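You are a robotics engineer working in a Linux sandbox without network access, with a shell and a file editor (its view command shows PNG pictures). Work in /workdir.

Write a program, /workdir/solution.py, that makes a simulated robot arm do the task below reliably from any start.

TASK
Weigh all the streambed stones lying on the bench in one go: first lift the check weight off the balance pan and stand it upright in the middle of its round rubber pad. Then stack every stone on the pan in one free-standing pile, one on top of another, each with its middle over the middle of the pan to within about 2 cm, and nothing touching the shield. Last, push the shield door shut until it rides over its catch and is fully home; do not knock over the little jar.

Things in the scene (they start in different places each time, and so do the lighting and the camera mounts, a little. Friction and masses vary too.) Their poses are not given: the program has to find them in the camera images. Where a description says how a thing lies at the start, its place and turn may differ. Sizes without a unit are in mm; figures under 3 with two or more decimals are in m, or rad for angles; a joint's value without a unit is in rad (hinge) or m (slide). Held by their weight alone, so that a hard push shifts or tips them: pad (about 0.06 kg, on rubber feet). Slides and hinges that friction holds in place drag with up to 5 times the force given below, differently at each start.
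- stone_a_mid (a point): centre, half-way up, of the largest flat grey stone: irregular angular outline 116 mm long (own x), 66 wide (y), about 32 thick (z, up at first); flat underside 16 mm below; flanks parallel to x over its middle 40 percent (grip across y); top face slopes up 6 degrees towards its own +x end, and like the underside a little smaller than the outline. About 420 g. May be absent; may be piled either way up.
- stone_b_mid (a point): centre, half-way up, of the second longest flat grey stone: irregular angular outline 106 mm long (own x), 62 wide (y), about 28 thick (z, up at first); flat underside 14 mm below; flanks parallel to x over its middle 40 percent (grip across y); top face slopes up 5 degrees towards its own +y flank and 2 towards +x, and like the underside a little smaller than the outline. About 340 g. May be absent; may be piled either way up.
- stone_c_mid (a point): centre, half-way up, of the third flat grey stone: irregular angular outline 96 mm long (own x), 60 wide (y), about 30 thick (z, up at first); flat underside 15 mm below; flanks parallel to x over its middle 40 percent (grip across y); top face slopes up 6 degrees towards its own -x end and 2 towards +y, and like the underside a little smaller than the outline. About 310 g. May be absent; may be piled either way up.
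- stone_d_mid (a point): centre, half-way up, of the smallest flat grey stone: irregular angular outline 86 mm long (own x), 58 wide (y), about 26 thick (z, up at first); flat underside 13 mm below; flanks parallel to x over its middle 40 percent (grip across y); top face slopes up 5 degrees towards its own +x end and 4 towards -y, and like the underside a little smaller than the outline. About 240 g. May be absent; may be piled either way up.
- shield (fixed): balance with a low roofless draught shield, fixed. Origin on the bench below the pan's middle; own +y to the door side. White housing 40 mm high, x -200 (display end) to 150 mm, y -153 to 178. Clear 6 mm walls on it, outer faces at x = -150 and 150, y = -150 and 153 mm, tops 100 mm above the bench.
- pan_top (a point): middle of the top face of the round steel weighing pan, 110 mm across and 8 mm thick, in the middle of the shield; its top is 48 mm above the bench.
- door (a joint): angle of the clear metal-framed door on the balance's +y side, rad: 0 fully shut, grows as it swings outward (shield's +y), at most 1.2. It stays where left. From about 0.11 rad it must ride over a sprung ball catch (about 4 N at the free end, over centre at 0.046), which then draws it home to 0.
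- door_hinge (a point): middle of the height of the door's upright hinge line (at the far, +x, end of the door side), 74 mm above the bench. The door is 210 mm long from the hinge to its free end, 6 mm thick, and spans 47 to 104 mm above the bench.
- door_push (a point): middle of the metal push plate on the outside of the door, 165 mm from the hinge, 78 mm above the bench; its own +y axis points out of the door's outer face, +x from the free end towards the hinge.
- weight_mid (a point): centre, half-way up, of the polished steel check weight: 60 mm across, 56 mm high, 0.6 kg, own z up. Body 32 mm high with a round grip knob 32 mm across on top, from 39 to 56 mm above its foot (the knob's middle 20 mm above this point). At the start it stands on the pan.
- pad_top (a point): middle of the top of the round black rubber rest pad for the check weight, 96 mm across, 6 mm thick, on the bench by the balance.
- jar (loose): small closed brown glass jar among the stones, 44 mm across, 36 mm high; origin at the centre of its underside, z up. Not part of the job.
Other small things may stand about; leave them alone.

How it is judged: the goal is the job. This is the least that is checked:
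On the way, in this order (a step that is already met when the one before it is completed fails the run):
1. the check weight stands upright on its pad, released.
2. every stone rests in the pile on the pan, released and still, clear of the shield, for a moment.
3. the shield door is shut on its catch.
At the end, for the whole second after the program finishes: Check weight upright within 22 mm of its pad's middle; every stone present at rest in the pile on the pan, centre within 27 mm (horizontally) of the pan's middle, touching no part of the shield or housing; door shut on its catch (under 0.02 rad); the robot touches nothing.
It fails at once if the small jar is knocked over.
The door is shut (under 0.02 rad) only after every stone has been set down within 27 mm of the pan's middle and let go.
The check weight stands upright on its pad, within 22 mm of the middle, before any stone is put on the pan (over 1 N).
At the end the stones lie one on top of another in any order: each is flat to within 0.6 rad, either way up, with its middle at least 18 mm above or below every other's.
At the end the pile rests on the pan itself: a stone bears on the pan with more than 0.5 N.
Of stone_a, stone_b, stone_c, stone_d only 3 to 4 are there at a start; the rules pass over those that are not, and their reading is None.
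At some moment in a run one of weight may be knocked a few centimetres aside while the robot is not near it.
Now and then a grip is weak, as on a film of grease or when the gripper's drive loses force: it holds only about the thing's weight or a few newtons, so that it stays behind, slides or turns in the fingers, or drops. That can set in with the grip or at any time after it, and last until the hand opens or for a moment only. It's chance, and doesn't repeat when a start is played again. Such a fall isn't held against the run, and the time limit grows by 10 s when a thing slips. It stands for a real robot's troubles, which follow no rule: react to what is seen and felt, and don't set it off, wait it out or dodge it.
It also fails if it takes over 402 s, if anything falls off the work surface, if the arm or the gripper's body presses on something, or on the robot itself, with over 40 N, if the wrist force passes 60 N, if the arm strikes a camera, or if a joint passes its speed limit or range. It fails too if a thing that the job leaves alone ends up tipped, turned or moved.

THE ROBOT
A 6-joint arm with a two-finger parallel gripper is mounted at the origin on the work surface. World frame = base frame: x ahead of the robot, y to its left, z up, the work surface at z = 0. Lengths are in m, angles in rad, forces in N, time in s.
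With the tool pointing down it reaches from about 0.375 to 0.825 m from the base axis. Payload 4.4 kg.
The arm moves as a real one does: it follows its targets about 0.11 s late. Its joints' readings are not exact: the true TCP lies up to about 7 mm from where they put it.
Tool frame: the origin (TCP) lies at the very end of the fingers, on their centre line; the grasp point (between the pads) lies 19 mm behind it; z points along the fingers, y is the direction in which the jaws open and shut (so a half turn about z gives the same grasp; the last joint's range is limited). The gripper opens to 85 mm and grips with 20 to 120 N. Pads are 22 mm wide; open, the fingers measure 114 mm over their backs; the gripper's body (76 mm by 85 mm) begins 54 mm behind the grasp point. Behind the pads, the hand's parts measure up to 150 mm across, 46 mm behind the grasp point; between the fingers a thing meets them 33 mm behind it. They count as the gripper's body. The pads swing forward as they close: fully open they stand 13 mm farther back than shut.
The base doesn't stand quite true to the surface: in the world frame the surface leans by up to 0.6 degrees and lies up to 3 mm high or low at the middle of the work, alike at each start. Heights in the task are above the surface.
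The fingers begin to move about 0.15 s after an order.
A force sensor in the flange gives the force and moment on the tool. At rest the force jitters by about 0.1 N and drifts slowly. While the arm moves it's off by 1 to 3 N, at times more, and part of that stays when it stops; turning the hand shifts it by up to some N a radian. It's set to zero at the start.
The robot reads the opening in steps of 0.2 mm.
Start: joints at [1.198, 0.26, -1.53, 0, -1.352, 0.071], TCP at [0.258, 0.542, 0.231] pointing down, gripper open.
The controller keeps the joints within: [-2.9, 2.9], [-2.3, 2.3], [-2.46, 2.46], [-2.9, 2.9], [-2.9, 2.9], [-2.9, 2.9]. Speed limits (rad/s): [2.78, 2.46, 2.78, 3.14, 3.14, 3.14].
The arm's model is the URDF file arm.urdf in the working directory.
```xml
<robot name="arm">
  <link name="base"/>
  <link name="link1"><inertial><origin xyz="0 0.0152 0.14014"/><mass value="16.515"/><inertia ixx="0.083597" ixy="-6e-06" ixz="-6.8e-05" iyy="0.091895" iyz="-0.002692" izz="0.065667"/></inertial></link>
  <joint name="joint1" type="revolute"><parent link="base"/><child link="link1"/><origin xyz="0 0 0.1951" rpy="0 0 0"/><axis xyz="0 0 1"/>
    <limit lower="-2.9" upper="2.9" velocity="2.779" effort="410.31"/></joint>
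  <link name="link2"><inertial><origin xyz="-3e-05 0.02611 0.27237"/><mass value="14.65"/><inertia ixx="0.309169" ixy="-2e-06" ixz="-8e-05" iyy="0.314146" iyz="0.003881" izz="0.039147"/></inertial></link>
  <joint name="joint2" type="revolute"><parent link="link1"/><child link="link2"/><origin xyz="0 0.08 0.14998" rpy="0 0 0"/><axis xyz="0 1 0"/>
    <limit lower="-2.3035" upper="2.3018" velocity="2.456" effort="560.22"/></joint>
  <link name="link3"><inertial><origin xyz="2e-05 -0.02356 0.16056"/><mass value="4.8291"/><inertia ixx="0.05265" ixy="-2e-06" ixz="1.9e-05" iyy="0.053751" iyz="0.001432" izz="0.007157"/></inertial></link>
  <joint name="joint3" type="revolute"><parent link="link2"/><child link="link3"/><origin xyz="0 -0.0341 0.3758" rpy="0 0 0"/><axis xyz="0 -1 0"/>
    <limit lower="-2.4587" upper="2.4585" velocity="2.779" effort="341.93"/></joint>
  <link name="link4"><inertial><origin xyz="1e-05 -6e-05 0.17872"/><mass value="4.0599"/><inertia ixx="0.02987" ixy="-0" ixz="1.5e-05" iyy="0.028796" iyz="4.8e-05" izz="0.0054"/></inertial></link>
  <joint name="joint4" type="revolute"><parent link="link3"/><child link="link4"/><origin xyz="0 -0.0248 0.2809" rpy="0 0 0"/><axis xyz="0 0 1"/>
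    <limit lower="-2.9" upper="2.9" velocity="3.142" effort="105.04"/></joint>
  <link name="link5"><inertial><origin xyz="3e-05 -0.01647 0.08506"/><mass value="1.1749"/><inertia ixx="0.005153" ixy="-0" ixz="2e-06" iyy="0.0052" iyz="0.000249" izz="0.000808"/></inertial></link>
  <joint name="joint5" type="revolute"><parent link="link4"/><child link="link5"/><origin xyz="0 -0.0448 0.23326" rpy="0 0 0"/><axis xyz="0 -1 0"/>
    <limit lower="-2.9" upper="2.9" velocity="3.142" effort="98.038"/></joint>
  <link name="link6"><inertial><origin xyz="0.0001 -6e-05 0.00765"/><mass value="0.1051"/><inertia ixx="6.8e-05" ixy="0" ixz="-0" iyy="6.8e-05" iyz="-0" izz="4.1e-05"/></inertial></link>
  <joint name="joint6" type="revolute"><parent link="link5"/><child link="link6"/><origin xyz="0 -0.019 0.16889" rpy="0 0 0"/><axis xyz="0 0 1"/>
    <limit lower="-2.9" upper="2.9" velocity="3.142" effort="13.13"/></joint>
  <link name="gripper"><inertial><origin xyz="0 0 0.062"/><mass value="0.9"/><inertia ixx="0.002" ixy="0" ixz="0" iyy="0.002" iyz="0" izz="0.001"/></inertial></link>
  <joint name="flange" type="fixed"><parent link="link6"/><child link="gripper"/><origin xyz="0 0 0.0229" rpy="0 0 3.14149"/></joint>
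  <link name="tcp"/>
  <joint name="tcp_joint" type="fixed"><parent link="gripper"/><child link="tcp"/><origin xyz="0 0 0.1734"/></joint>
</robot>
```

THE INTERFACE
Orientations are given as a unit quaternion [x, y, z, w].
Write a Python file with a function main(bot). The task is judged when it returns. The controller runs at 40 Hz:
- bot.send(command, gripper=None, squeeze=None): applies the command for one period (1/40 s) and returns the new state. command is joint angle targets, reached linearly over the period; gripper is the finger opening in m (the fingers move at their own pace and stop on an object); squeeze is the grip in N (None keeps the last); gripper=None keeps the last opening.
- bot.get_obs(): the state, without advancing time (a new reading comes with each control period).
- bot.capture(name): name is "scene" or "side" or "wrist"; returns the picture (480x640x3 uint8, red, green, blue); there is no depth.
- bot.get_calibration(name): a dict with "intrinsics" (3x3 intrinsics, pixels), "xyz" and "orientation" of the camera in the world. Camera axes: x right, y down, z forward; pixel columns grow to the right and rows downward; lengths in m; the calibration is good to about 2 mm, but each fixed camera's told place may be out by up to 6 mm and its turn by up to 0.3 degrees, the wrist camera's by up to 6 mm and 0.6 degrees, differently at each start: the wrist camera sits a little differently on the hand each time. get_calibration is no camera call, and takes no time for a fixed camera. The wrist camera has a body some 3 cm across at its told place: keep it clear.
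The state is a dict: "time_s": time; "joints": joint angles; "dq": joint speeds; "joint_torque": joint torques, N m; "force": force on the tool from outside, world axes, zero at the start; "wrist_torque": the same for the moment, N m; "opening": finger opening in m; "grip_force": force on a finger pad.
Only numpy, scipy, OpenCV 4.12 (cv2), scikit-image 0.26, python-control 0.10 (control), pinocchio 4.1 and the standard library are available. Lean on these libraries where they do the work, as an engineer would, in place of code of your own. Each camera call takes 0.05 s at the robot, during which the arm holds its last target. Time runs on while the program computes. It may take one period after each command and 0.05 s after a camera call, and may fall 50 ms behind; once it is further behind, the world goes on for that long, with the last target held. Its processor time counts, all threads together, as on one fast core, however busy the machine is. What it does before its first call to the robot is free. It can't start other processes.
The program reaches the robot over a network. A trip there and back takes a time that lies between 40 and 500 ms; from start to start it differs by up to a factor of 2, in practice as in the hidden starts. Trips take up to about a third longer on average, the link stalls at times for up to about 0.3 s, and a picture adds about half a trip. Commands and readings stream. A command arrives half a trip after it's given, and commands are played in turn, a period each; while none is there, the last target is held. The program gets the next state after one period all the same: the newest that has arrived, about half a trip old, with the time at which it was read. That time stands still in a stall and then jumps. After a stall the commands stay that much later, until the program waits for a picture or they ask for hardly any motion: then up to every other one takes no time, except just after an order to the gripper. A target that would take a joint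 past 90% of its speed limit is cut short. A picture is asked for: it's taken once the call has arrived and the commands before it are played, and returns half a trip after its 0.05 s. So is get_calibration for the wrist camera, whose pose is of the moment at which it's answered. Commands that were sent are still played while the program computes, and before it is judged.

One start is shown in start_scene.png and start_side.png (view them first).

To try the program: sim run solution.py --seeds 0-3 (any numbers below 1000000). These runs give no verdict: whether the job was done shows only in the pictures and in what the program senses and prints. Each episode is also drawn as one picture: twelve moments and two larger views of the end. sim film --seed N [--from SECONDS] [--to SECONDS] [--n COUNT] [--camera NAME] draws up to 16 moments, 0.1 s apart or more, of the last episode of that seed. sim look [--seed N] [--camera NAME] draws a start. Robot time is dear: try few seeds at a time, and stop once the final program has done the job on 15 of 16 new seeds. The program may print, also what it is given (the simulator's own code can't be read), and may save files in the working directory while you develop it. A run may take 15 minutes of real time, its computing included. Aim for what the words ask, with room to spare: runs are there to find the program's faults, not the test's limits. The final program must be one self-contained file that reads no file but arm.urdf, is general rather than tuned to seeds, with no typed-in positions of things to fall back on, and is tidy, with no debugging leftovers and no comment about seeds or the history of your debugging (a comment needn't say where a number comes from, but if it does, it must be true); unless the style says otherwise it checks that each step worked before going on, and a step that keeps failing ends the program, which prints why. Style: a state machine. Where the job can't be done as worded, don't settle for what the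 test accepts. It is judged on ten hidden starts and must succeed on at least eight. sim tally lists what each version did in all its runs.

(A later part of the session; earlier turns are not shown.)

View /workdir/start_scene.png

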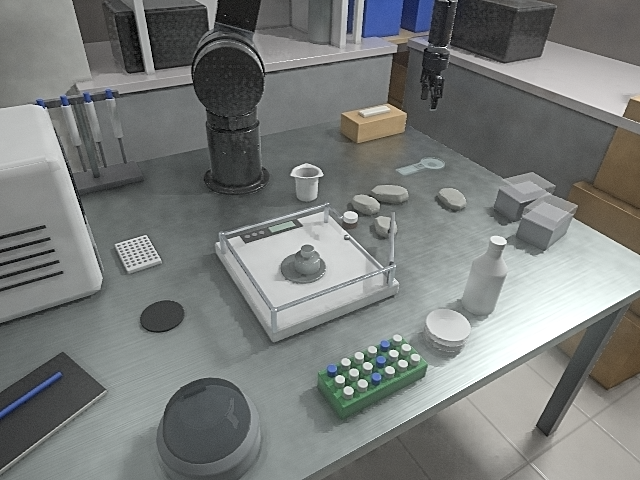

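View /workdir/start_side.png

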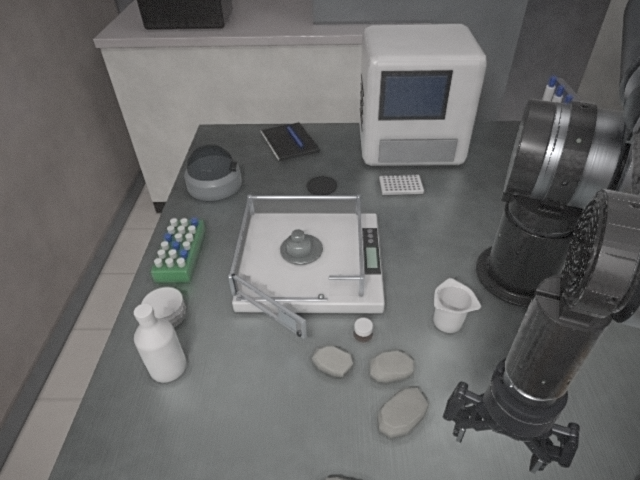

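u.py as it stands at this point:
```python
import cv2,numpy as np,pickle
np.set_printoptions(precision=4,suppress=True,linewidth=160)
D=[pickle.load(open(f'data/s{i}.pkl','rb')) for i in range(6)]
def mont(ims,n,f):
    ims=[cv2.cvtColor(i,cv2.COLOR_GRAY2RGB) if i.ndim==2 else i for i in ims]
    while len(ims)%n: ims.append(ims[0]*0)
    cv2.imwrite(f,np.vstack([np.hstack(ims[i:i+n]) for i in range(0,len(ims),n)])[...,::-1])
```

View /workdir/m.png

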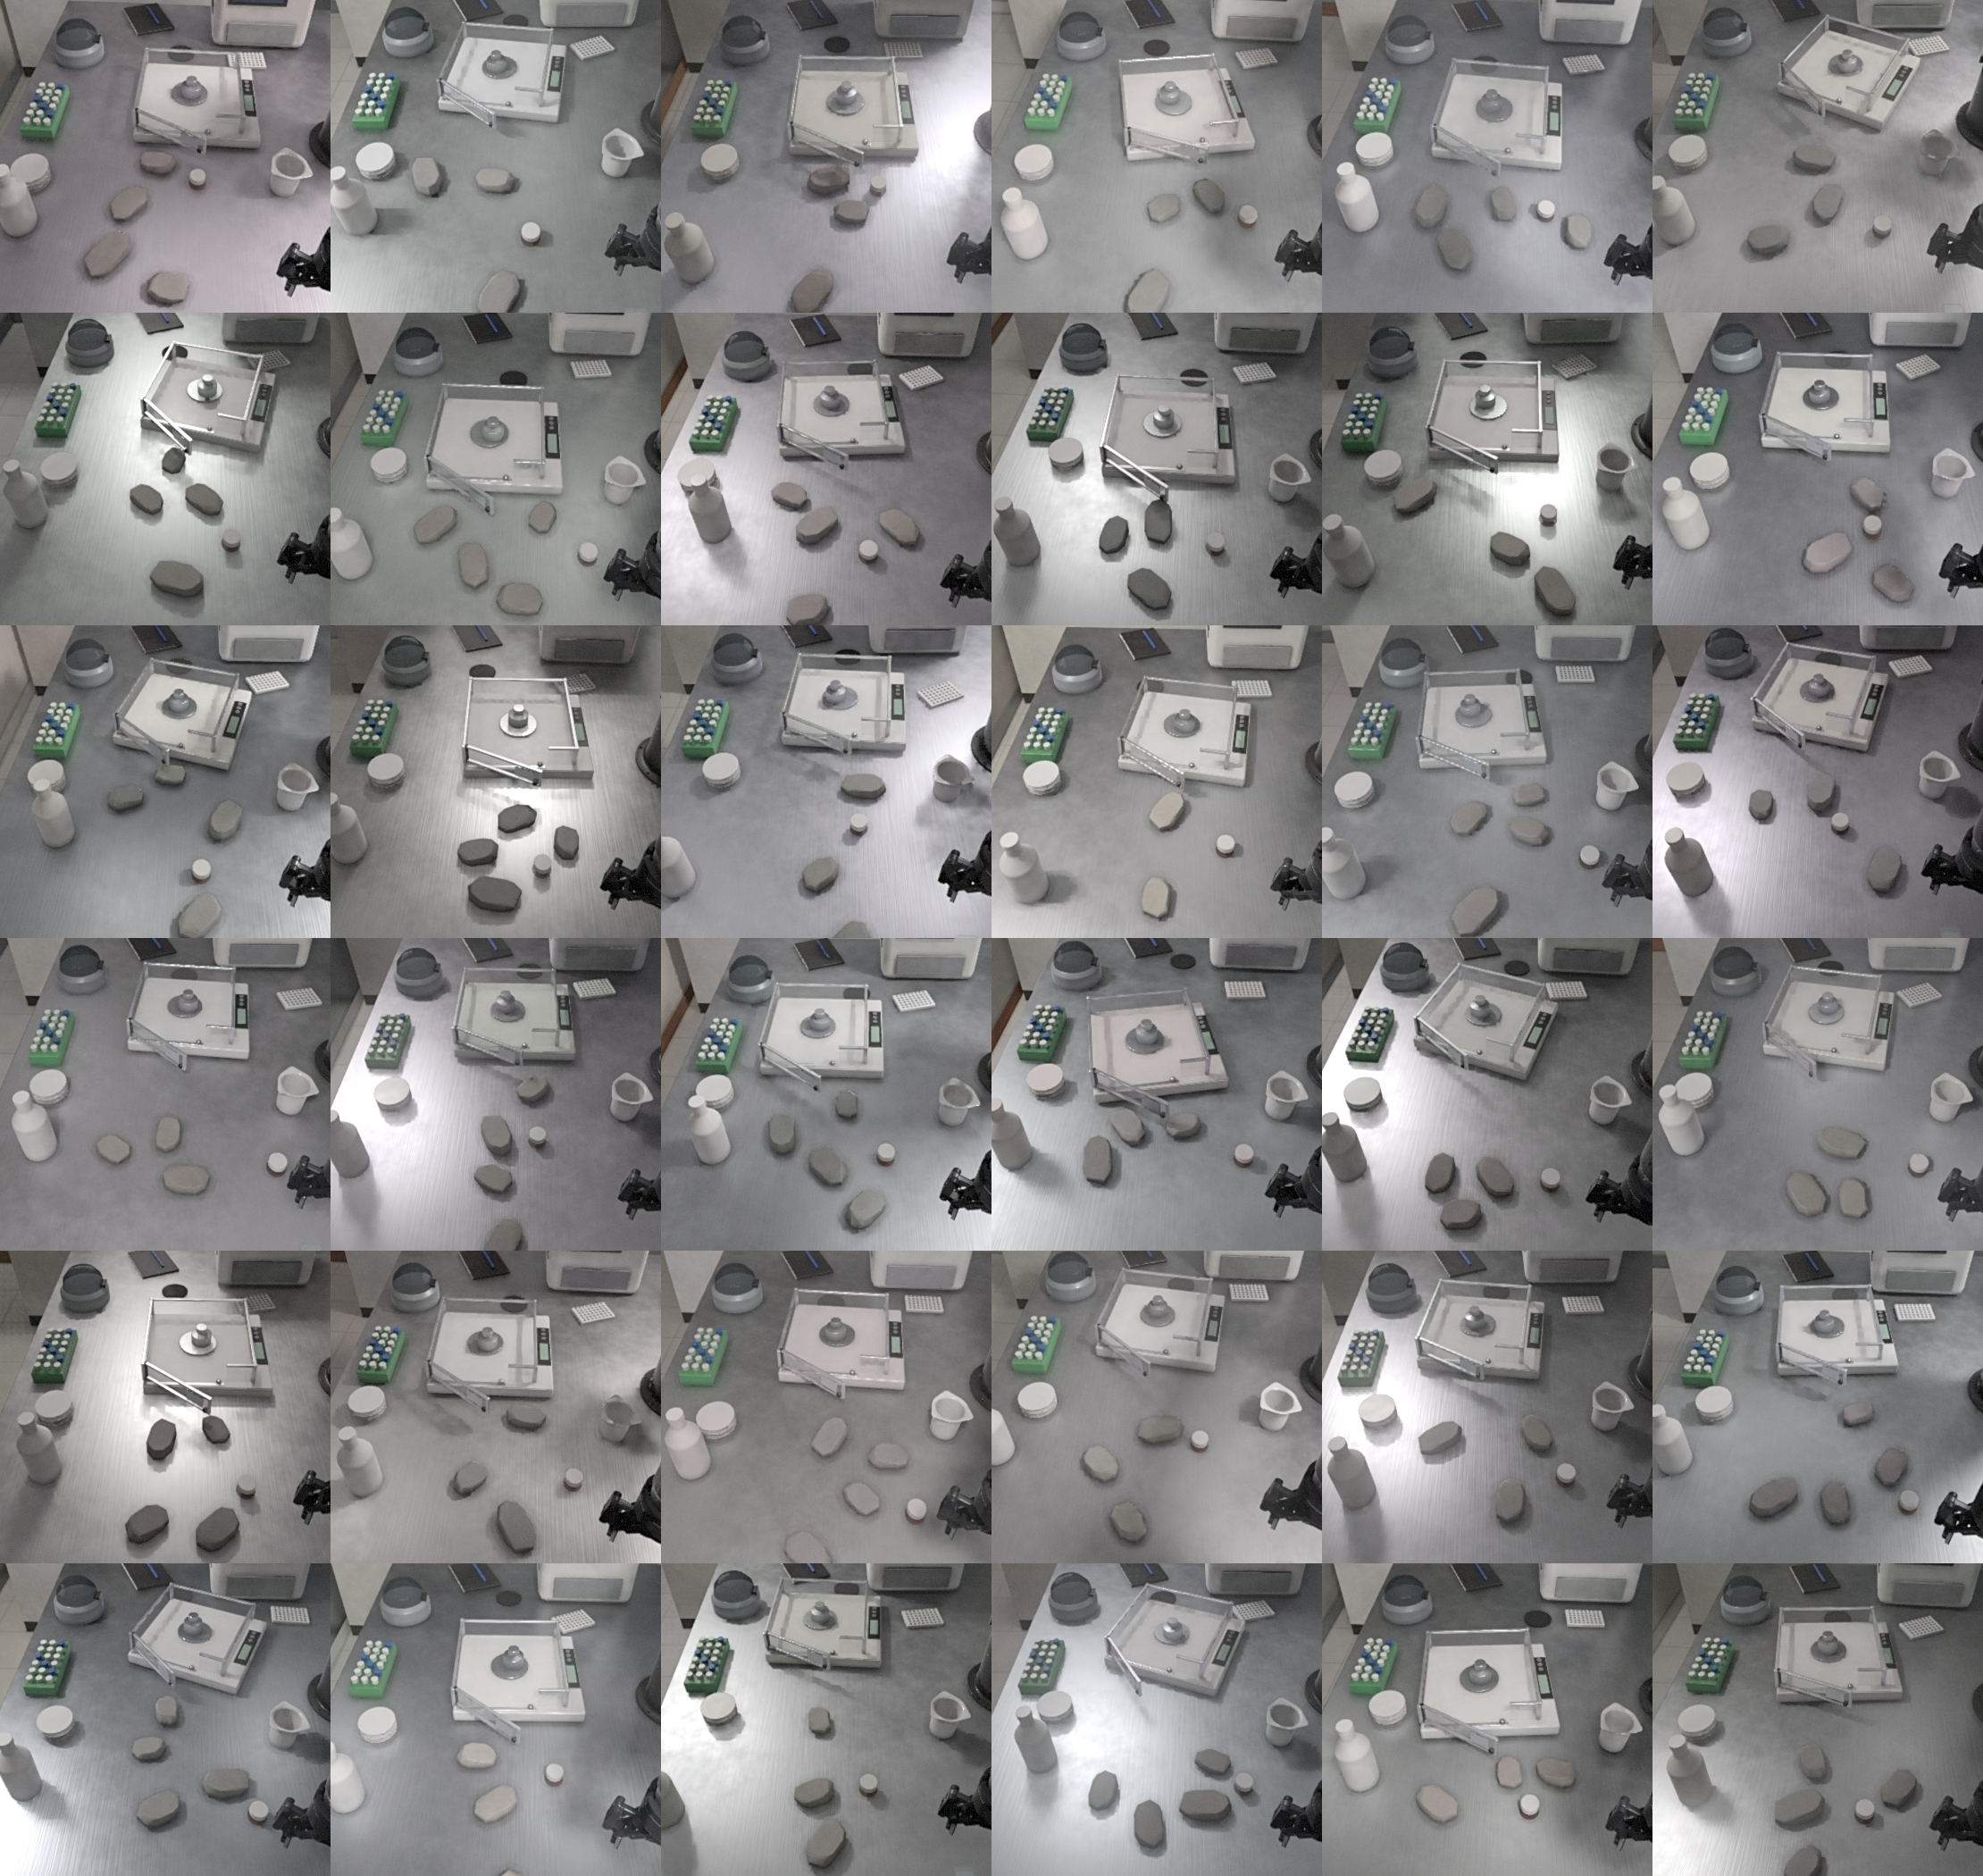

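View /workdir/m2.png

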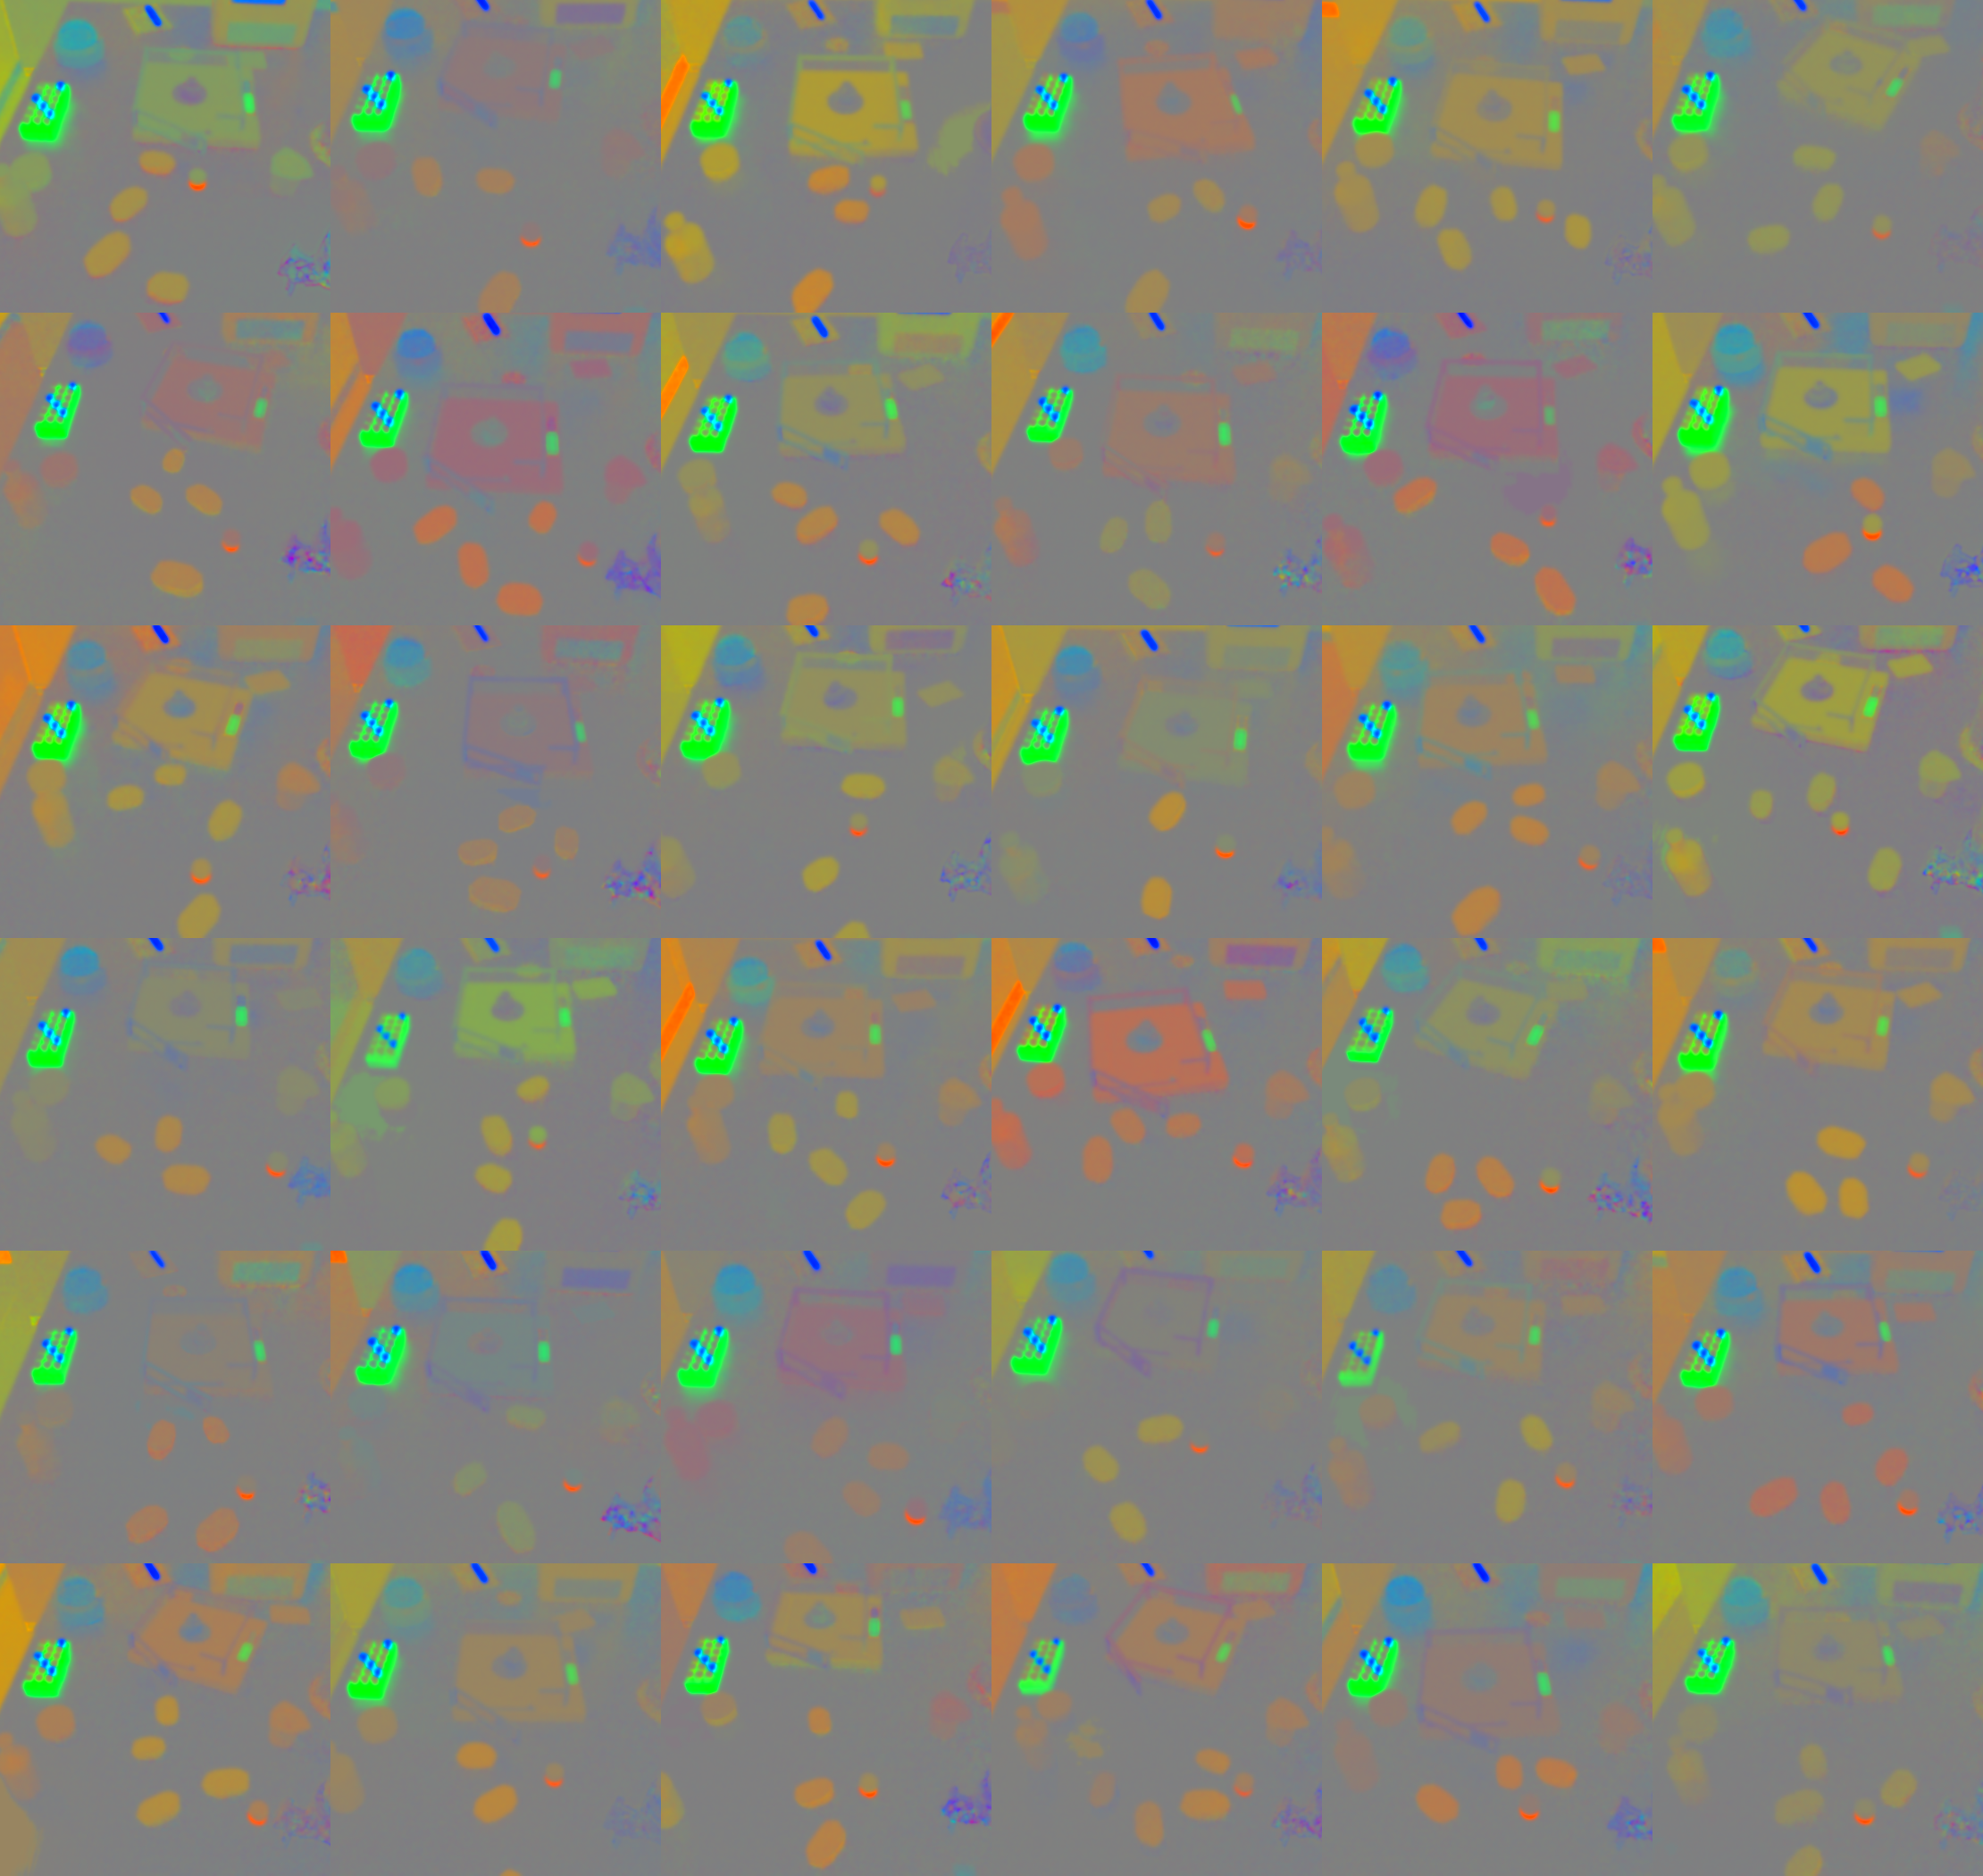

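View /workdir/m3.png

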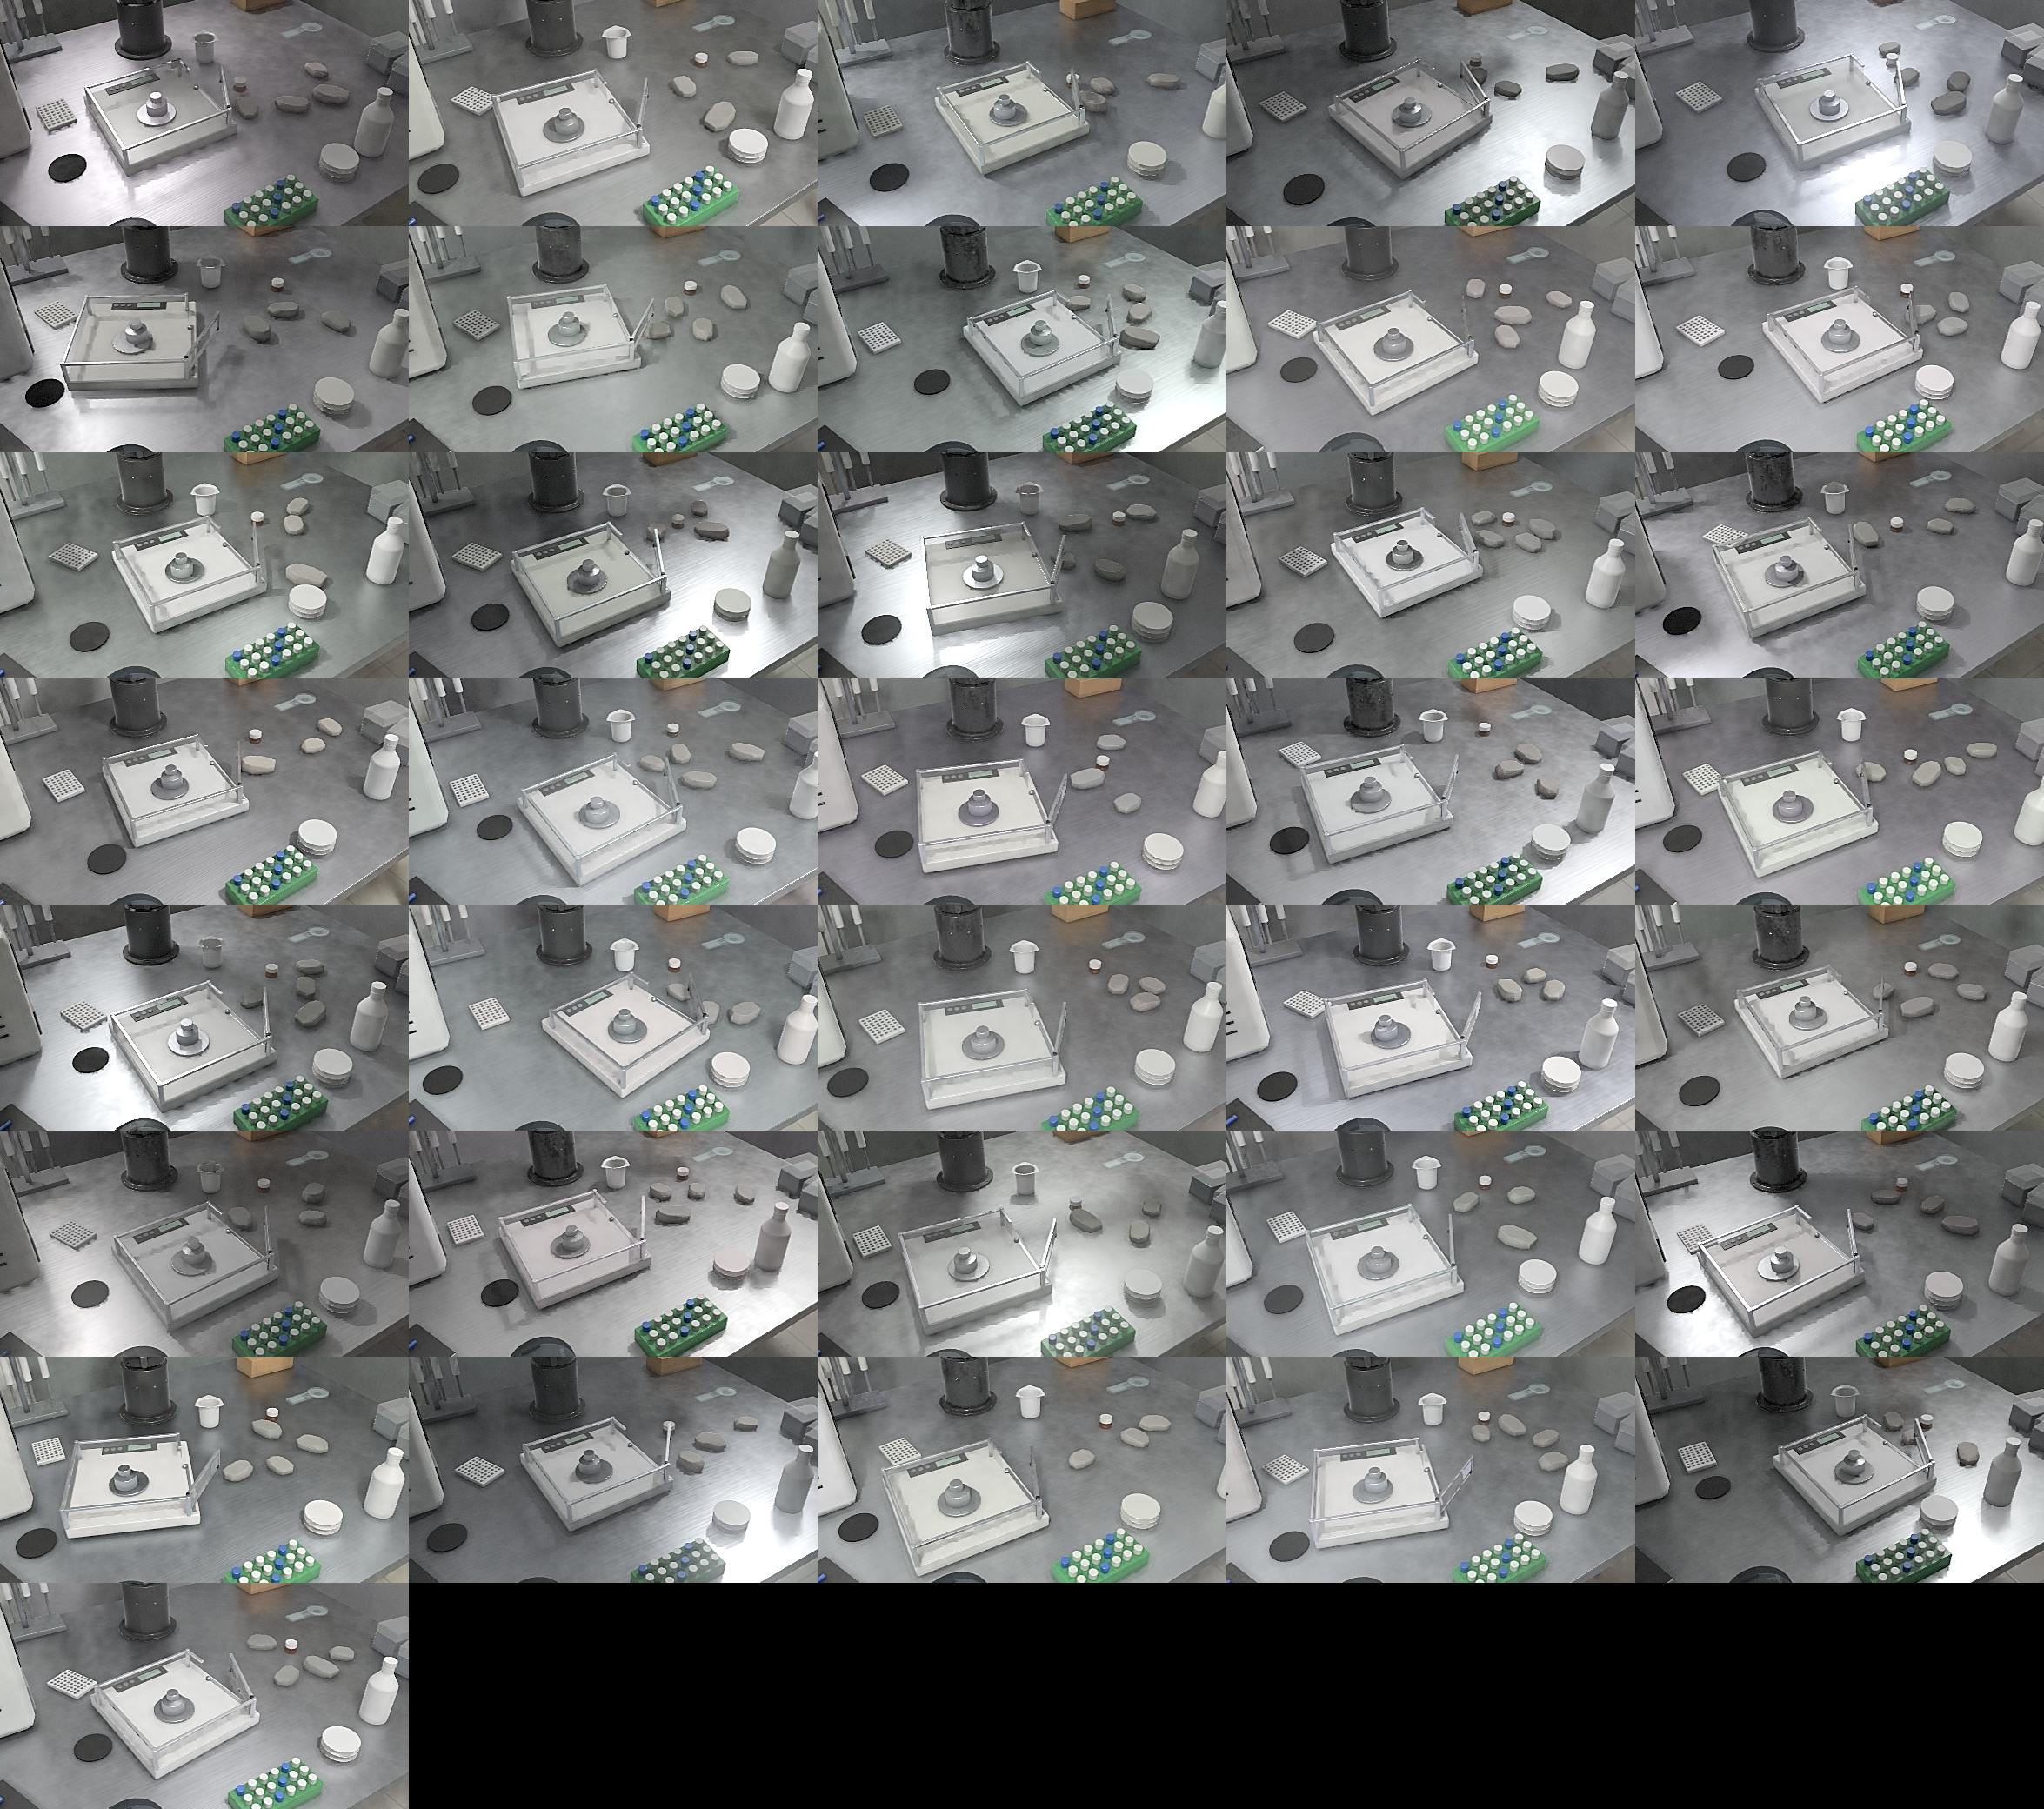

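```bash
cd /workdir; cat >> u.py <<'E'
from scipy.spatial.transform import Rotation as Rot
def proj(v,P,C=None):
    C=v['C'] if C is None else C
    X=(P-C[:3,3])@C[:3,:3]; return X[...,:2]/X[...,2:]*v['K'][0,0]+v['K'][:2,2]
def back(v,uv,z,C=None):
    C=v['C'] if C is None else C
    uv=np.asarray(uv,float);r=np.concatenate([(uv-v['K'][:2,2])/v['K'][0,0],np.ones(uv.shape[:-1]+(1,))],-1)@C[:3,:3].T
    return C[:3,3]+r*((z-C[2,3])/r[...,2:])
def ortho(v,c,yaw,z,half,res,C=None,im=None):
    g=np.arange(-half,half,res);X,Y=np.meshgrid(g,-g)
    P=np.stack([c[0]+X*np.cos(yaw)-Y*np.sin(yaw),c[1]+X*np.sin(yaw)+Y*np.cos(yaw),X*0+z],-1)
    uv=proj(v,P,C).astype(np.float32);return cv2.remap(v['im'] if im is None else im,uv[...,0],uv[...,1],cv2.INTER_CUBIC)
def chroma(im,s=1.2):
    l=np.log(cv2.GaussianBlur(im.astype(np.float32),(0,0),s)+2);return np.stack([(l[...,0]-l[...,2])/2**.5,(l[...,0]+l[...,2]-2*l[...,1])/6**.5],-1)
def blobs(v):
    c=chroma(v['im']);g=cv2.GaussianBlur(v['im'].mean(2),(0,0),2);c=c-np.median(c[:300].reshape(-1,2),0);n=np.linalg.norm(c,axis=2)
    m=((n>.035)&(c[...,0]>0.01)&(g>25)).astype(np.uint8);m=cv2.morphologyEx(m,cv2.MORPH_OPEN,np.ones((5,5)))
    out=[]
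    for k in cv2.findContours(m,cv2.RETR_EXTERNAL,cv2.CHAIN_APPROX_NONE)[0]:
        k=k[:,0].astype(np.float32)
        if len(k)<100 or k.min()<2 or k[:,0].max()>637 or k[:,1].max()>330:continue
        P=back(v,k,.016)[:,:2].astype(np.float32);M=cv2.moments(P*1000);
        if not 3500<M['m00']<7500:continue
        cc=np.array([M['m10'],M['m01']])/M['m00']/1000;a=.5*np.arctan2(2*M['mu11'],M['mu20']-M['mu02']);L=np.ptp(P@[np.cos(a),np.sin(a)])
        out.append(dict(c=cc,a=a,L=L,k=k,off=np.linalg.norm(cc-v['C'][:2,3])))
    return out
E
python -c "
from u import *
rows=[]
for s in range(6):
    B=[(b,v) for v in D[s][2:11] for b in blobs(v)];B.sort(key=lambda x:x[0]['off']);S=[]
    for b,v in B:
        if all(np.linalg.norm(b['c']-x[0]['c'])>.04 for x in S):S.append((b,v))
    S.sort(key=lambda x:-x[0]['L']);print(s,[(round(b['L']*1e3),b['c'].round(3),round(b['off'],2)) for b,v in S])
    r=[np.clip(ortho(v,b['c'],b['a'],.016,.07,.0003)[70:-70]*1.6,0,255).astype(np.uint8) for b,v in S];rows+=(r+[r[0]*0]*4)[:4]
mont(rows,4,'m.png')
"
```

View /workdir/m.png

```text
0 [(116, array([0.689, 0.187]), np.float64(0.15)), (105, array([0.438, 0.265]), np.float64(0.06)), (96, array([0.546, 0.36 ]), np.float64(0.05)), (84, array([0.502, 0.137]), np.float64(0.05))]
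1 [(102, array([0.462, 0.238]), np.float64(0.05)), (90, array([0.319, 0.337]), np.float64(0.17)), (83, array([0.514, 0.354]), np.float64(0.04))]
2 []
Traceback (most recent call last):
  File "<string>", line 9, in <module>
    r=[np.clip(ortho(v,b['c'],b['a'],.016,.07,.0003)[70:-70]*1.6,0,255).astype(np.uint8) for b,v in S];rows+=(r+[r[0]*0]*4)[:4]
                                                                                                                 ~^^^
IndexError: list index out of range
```

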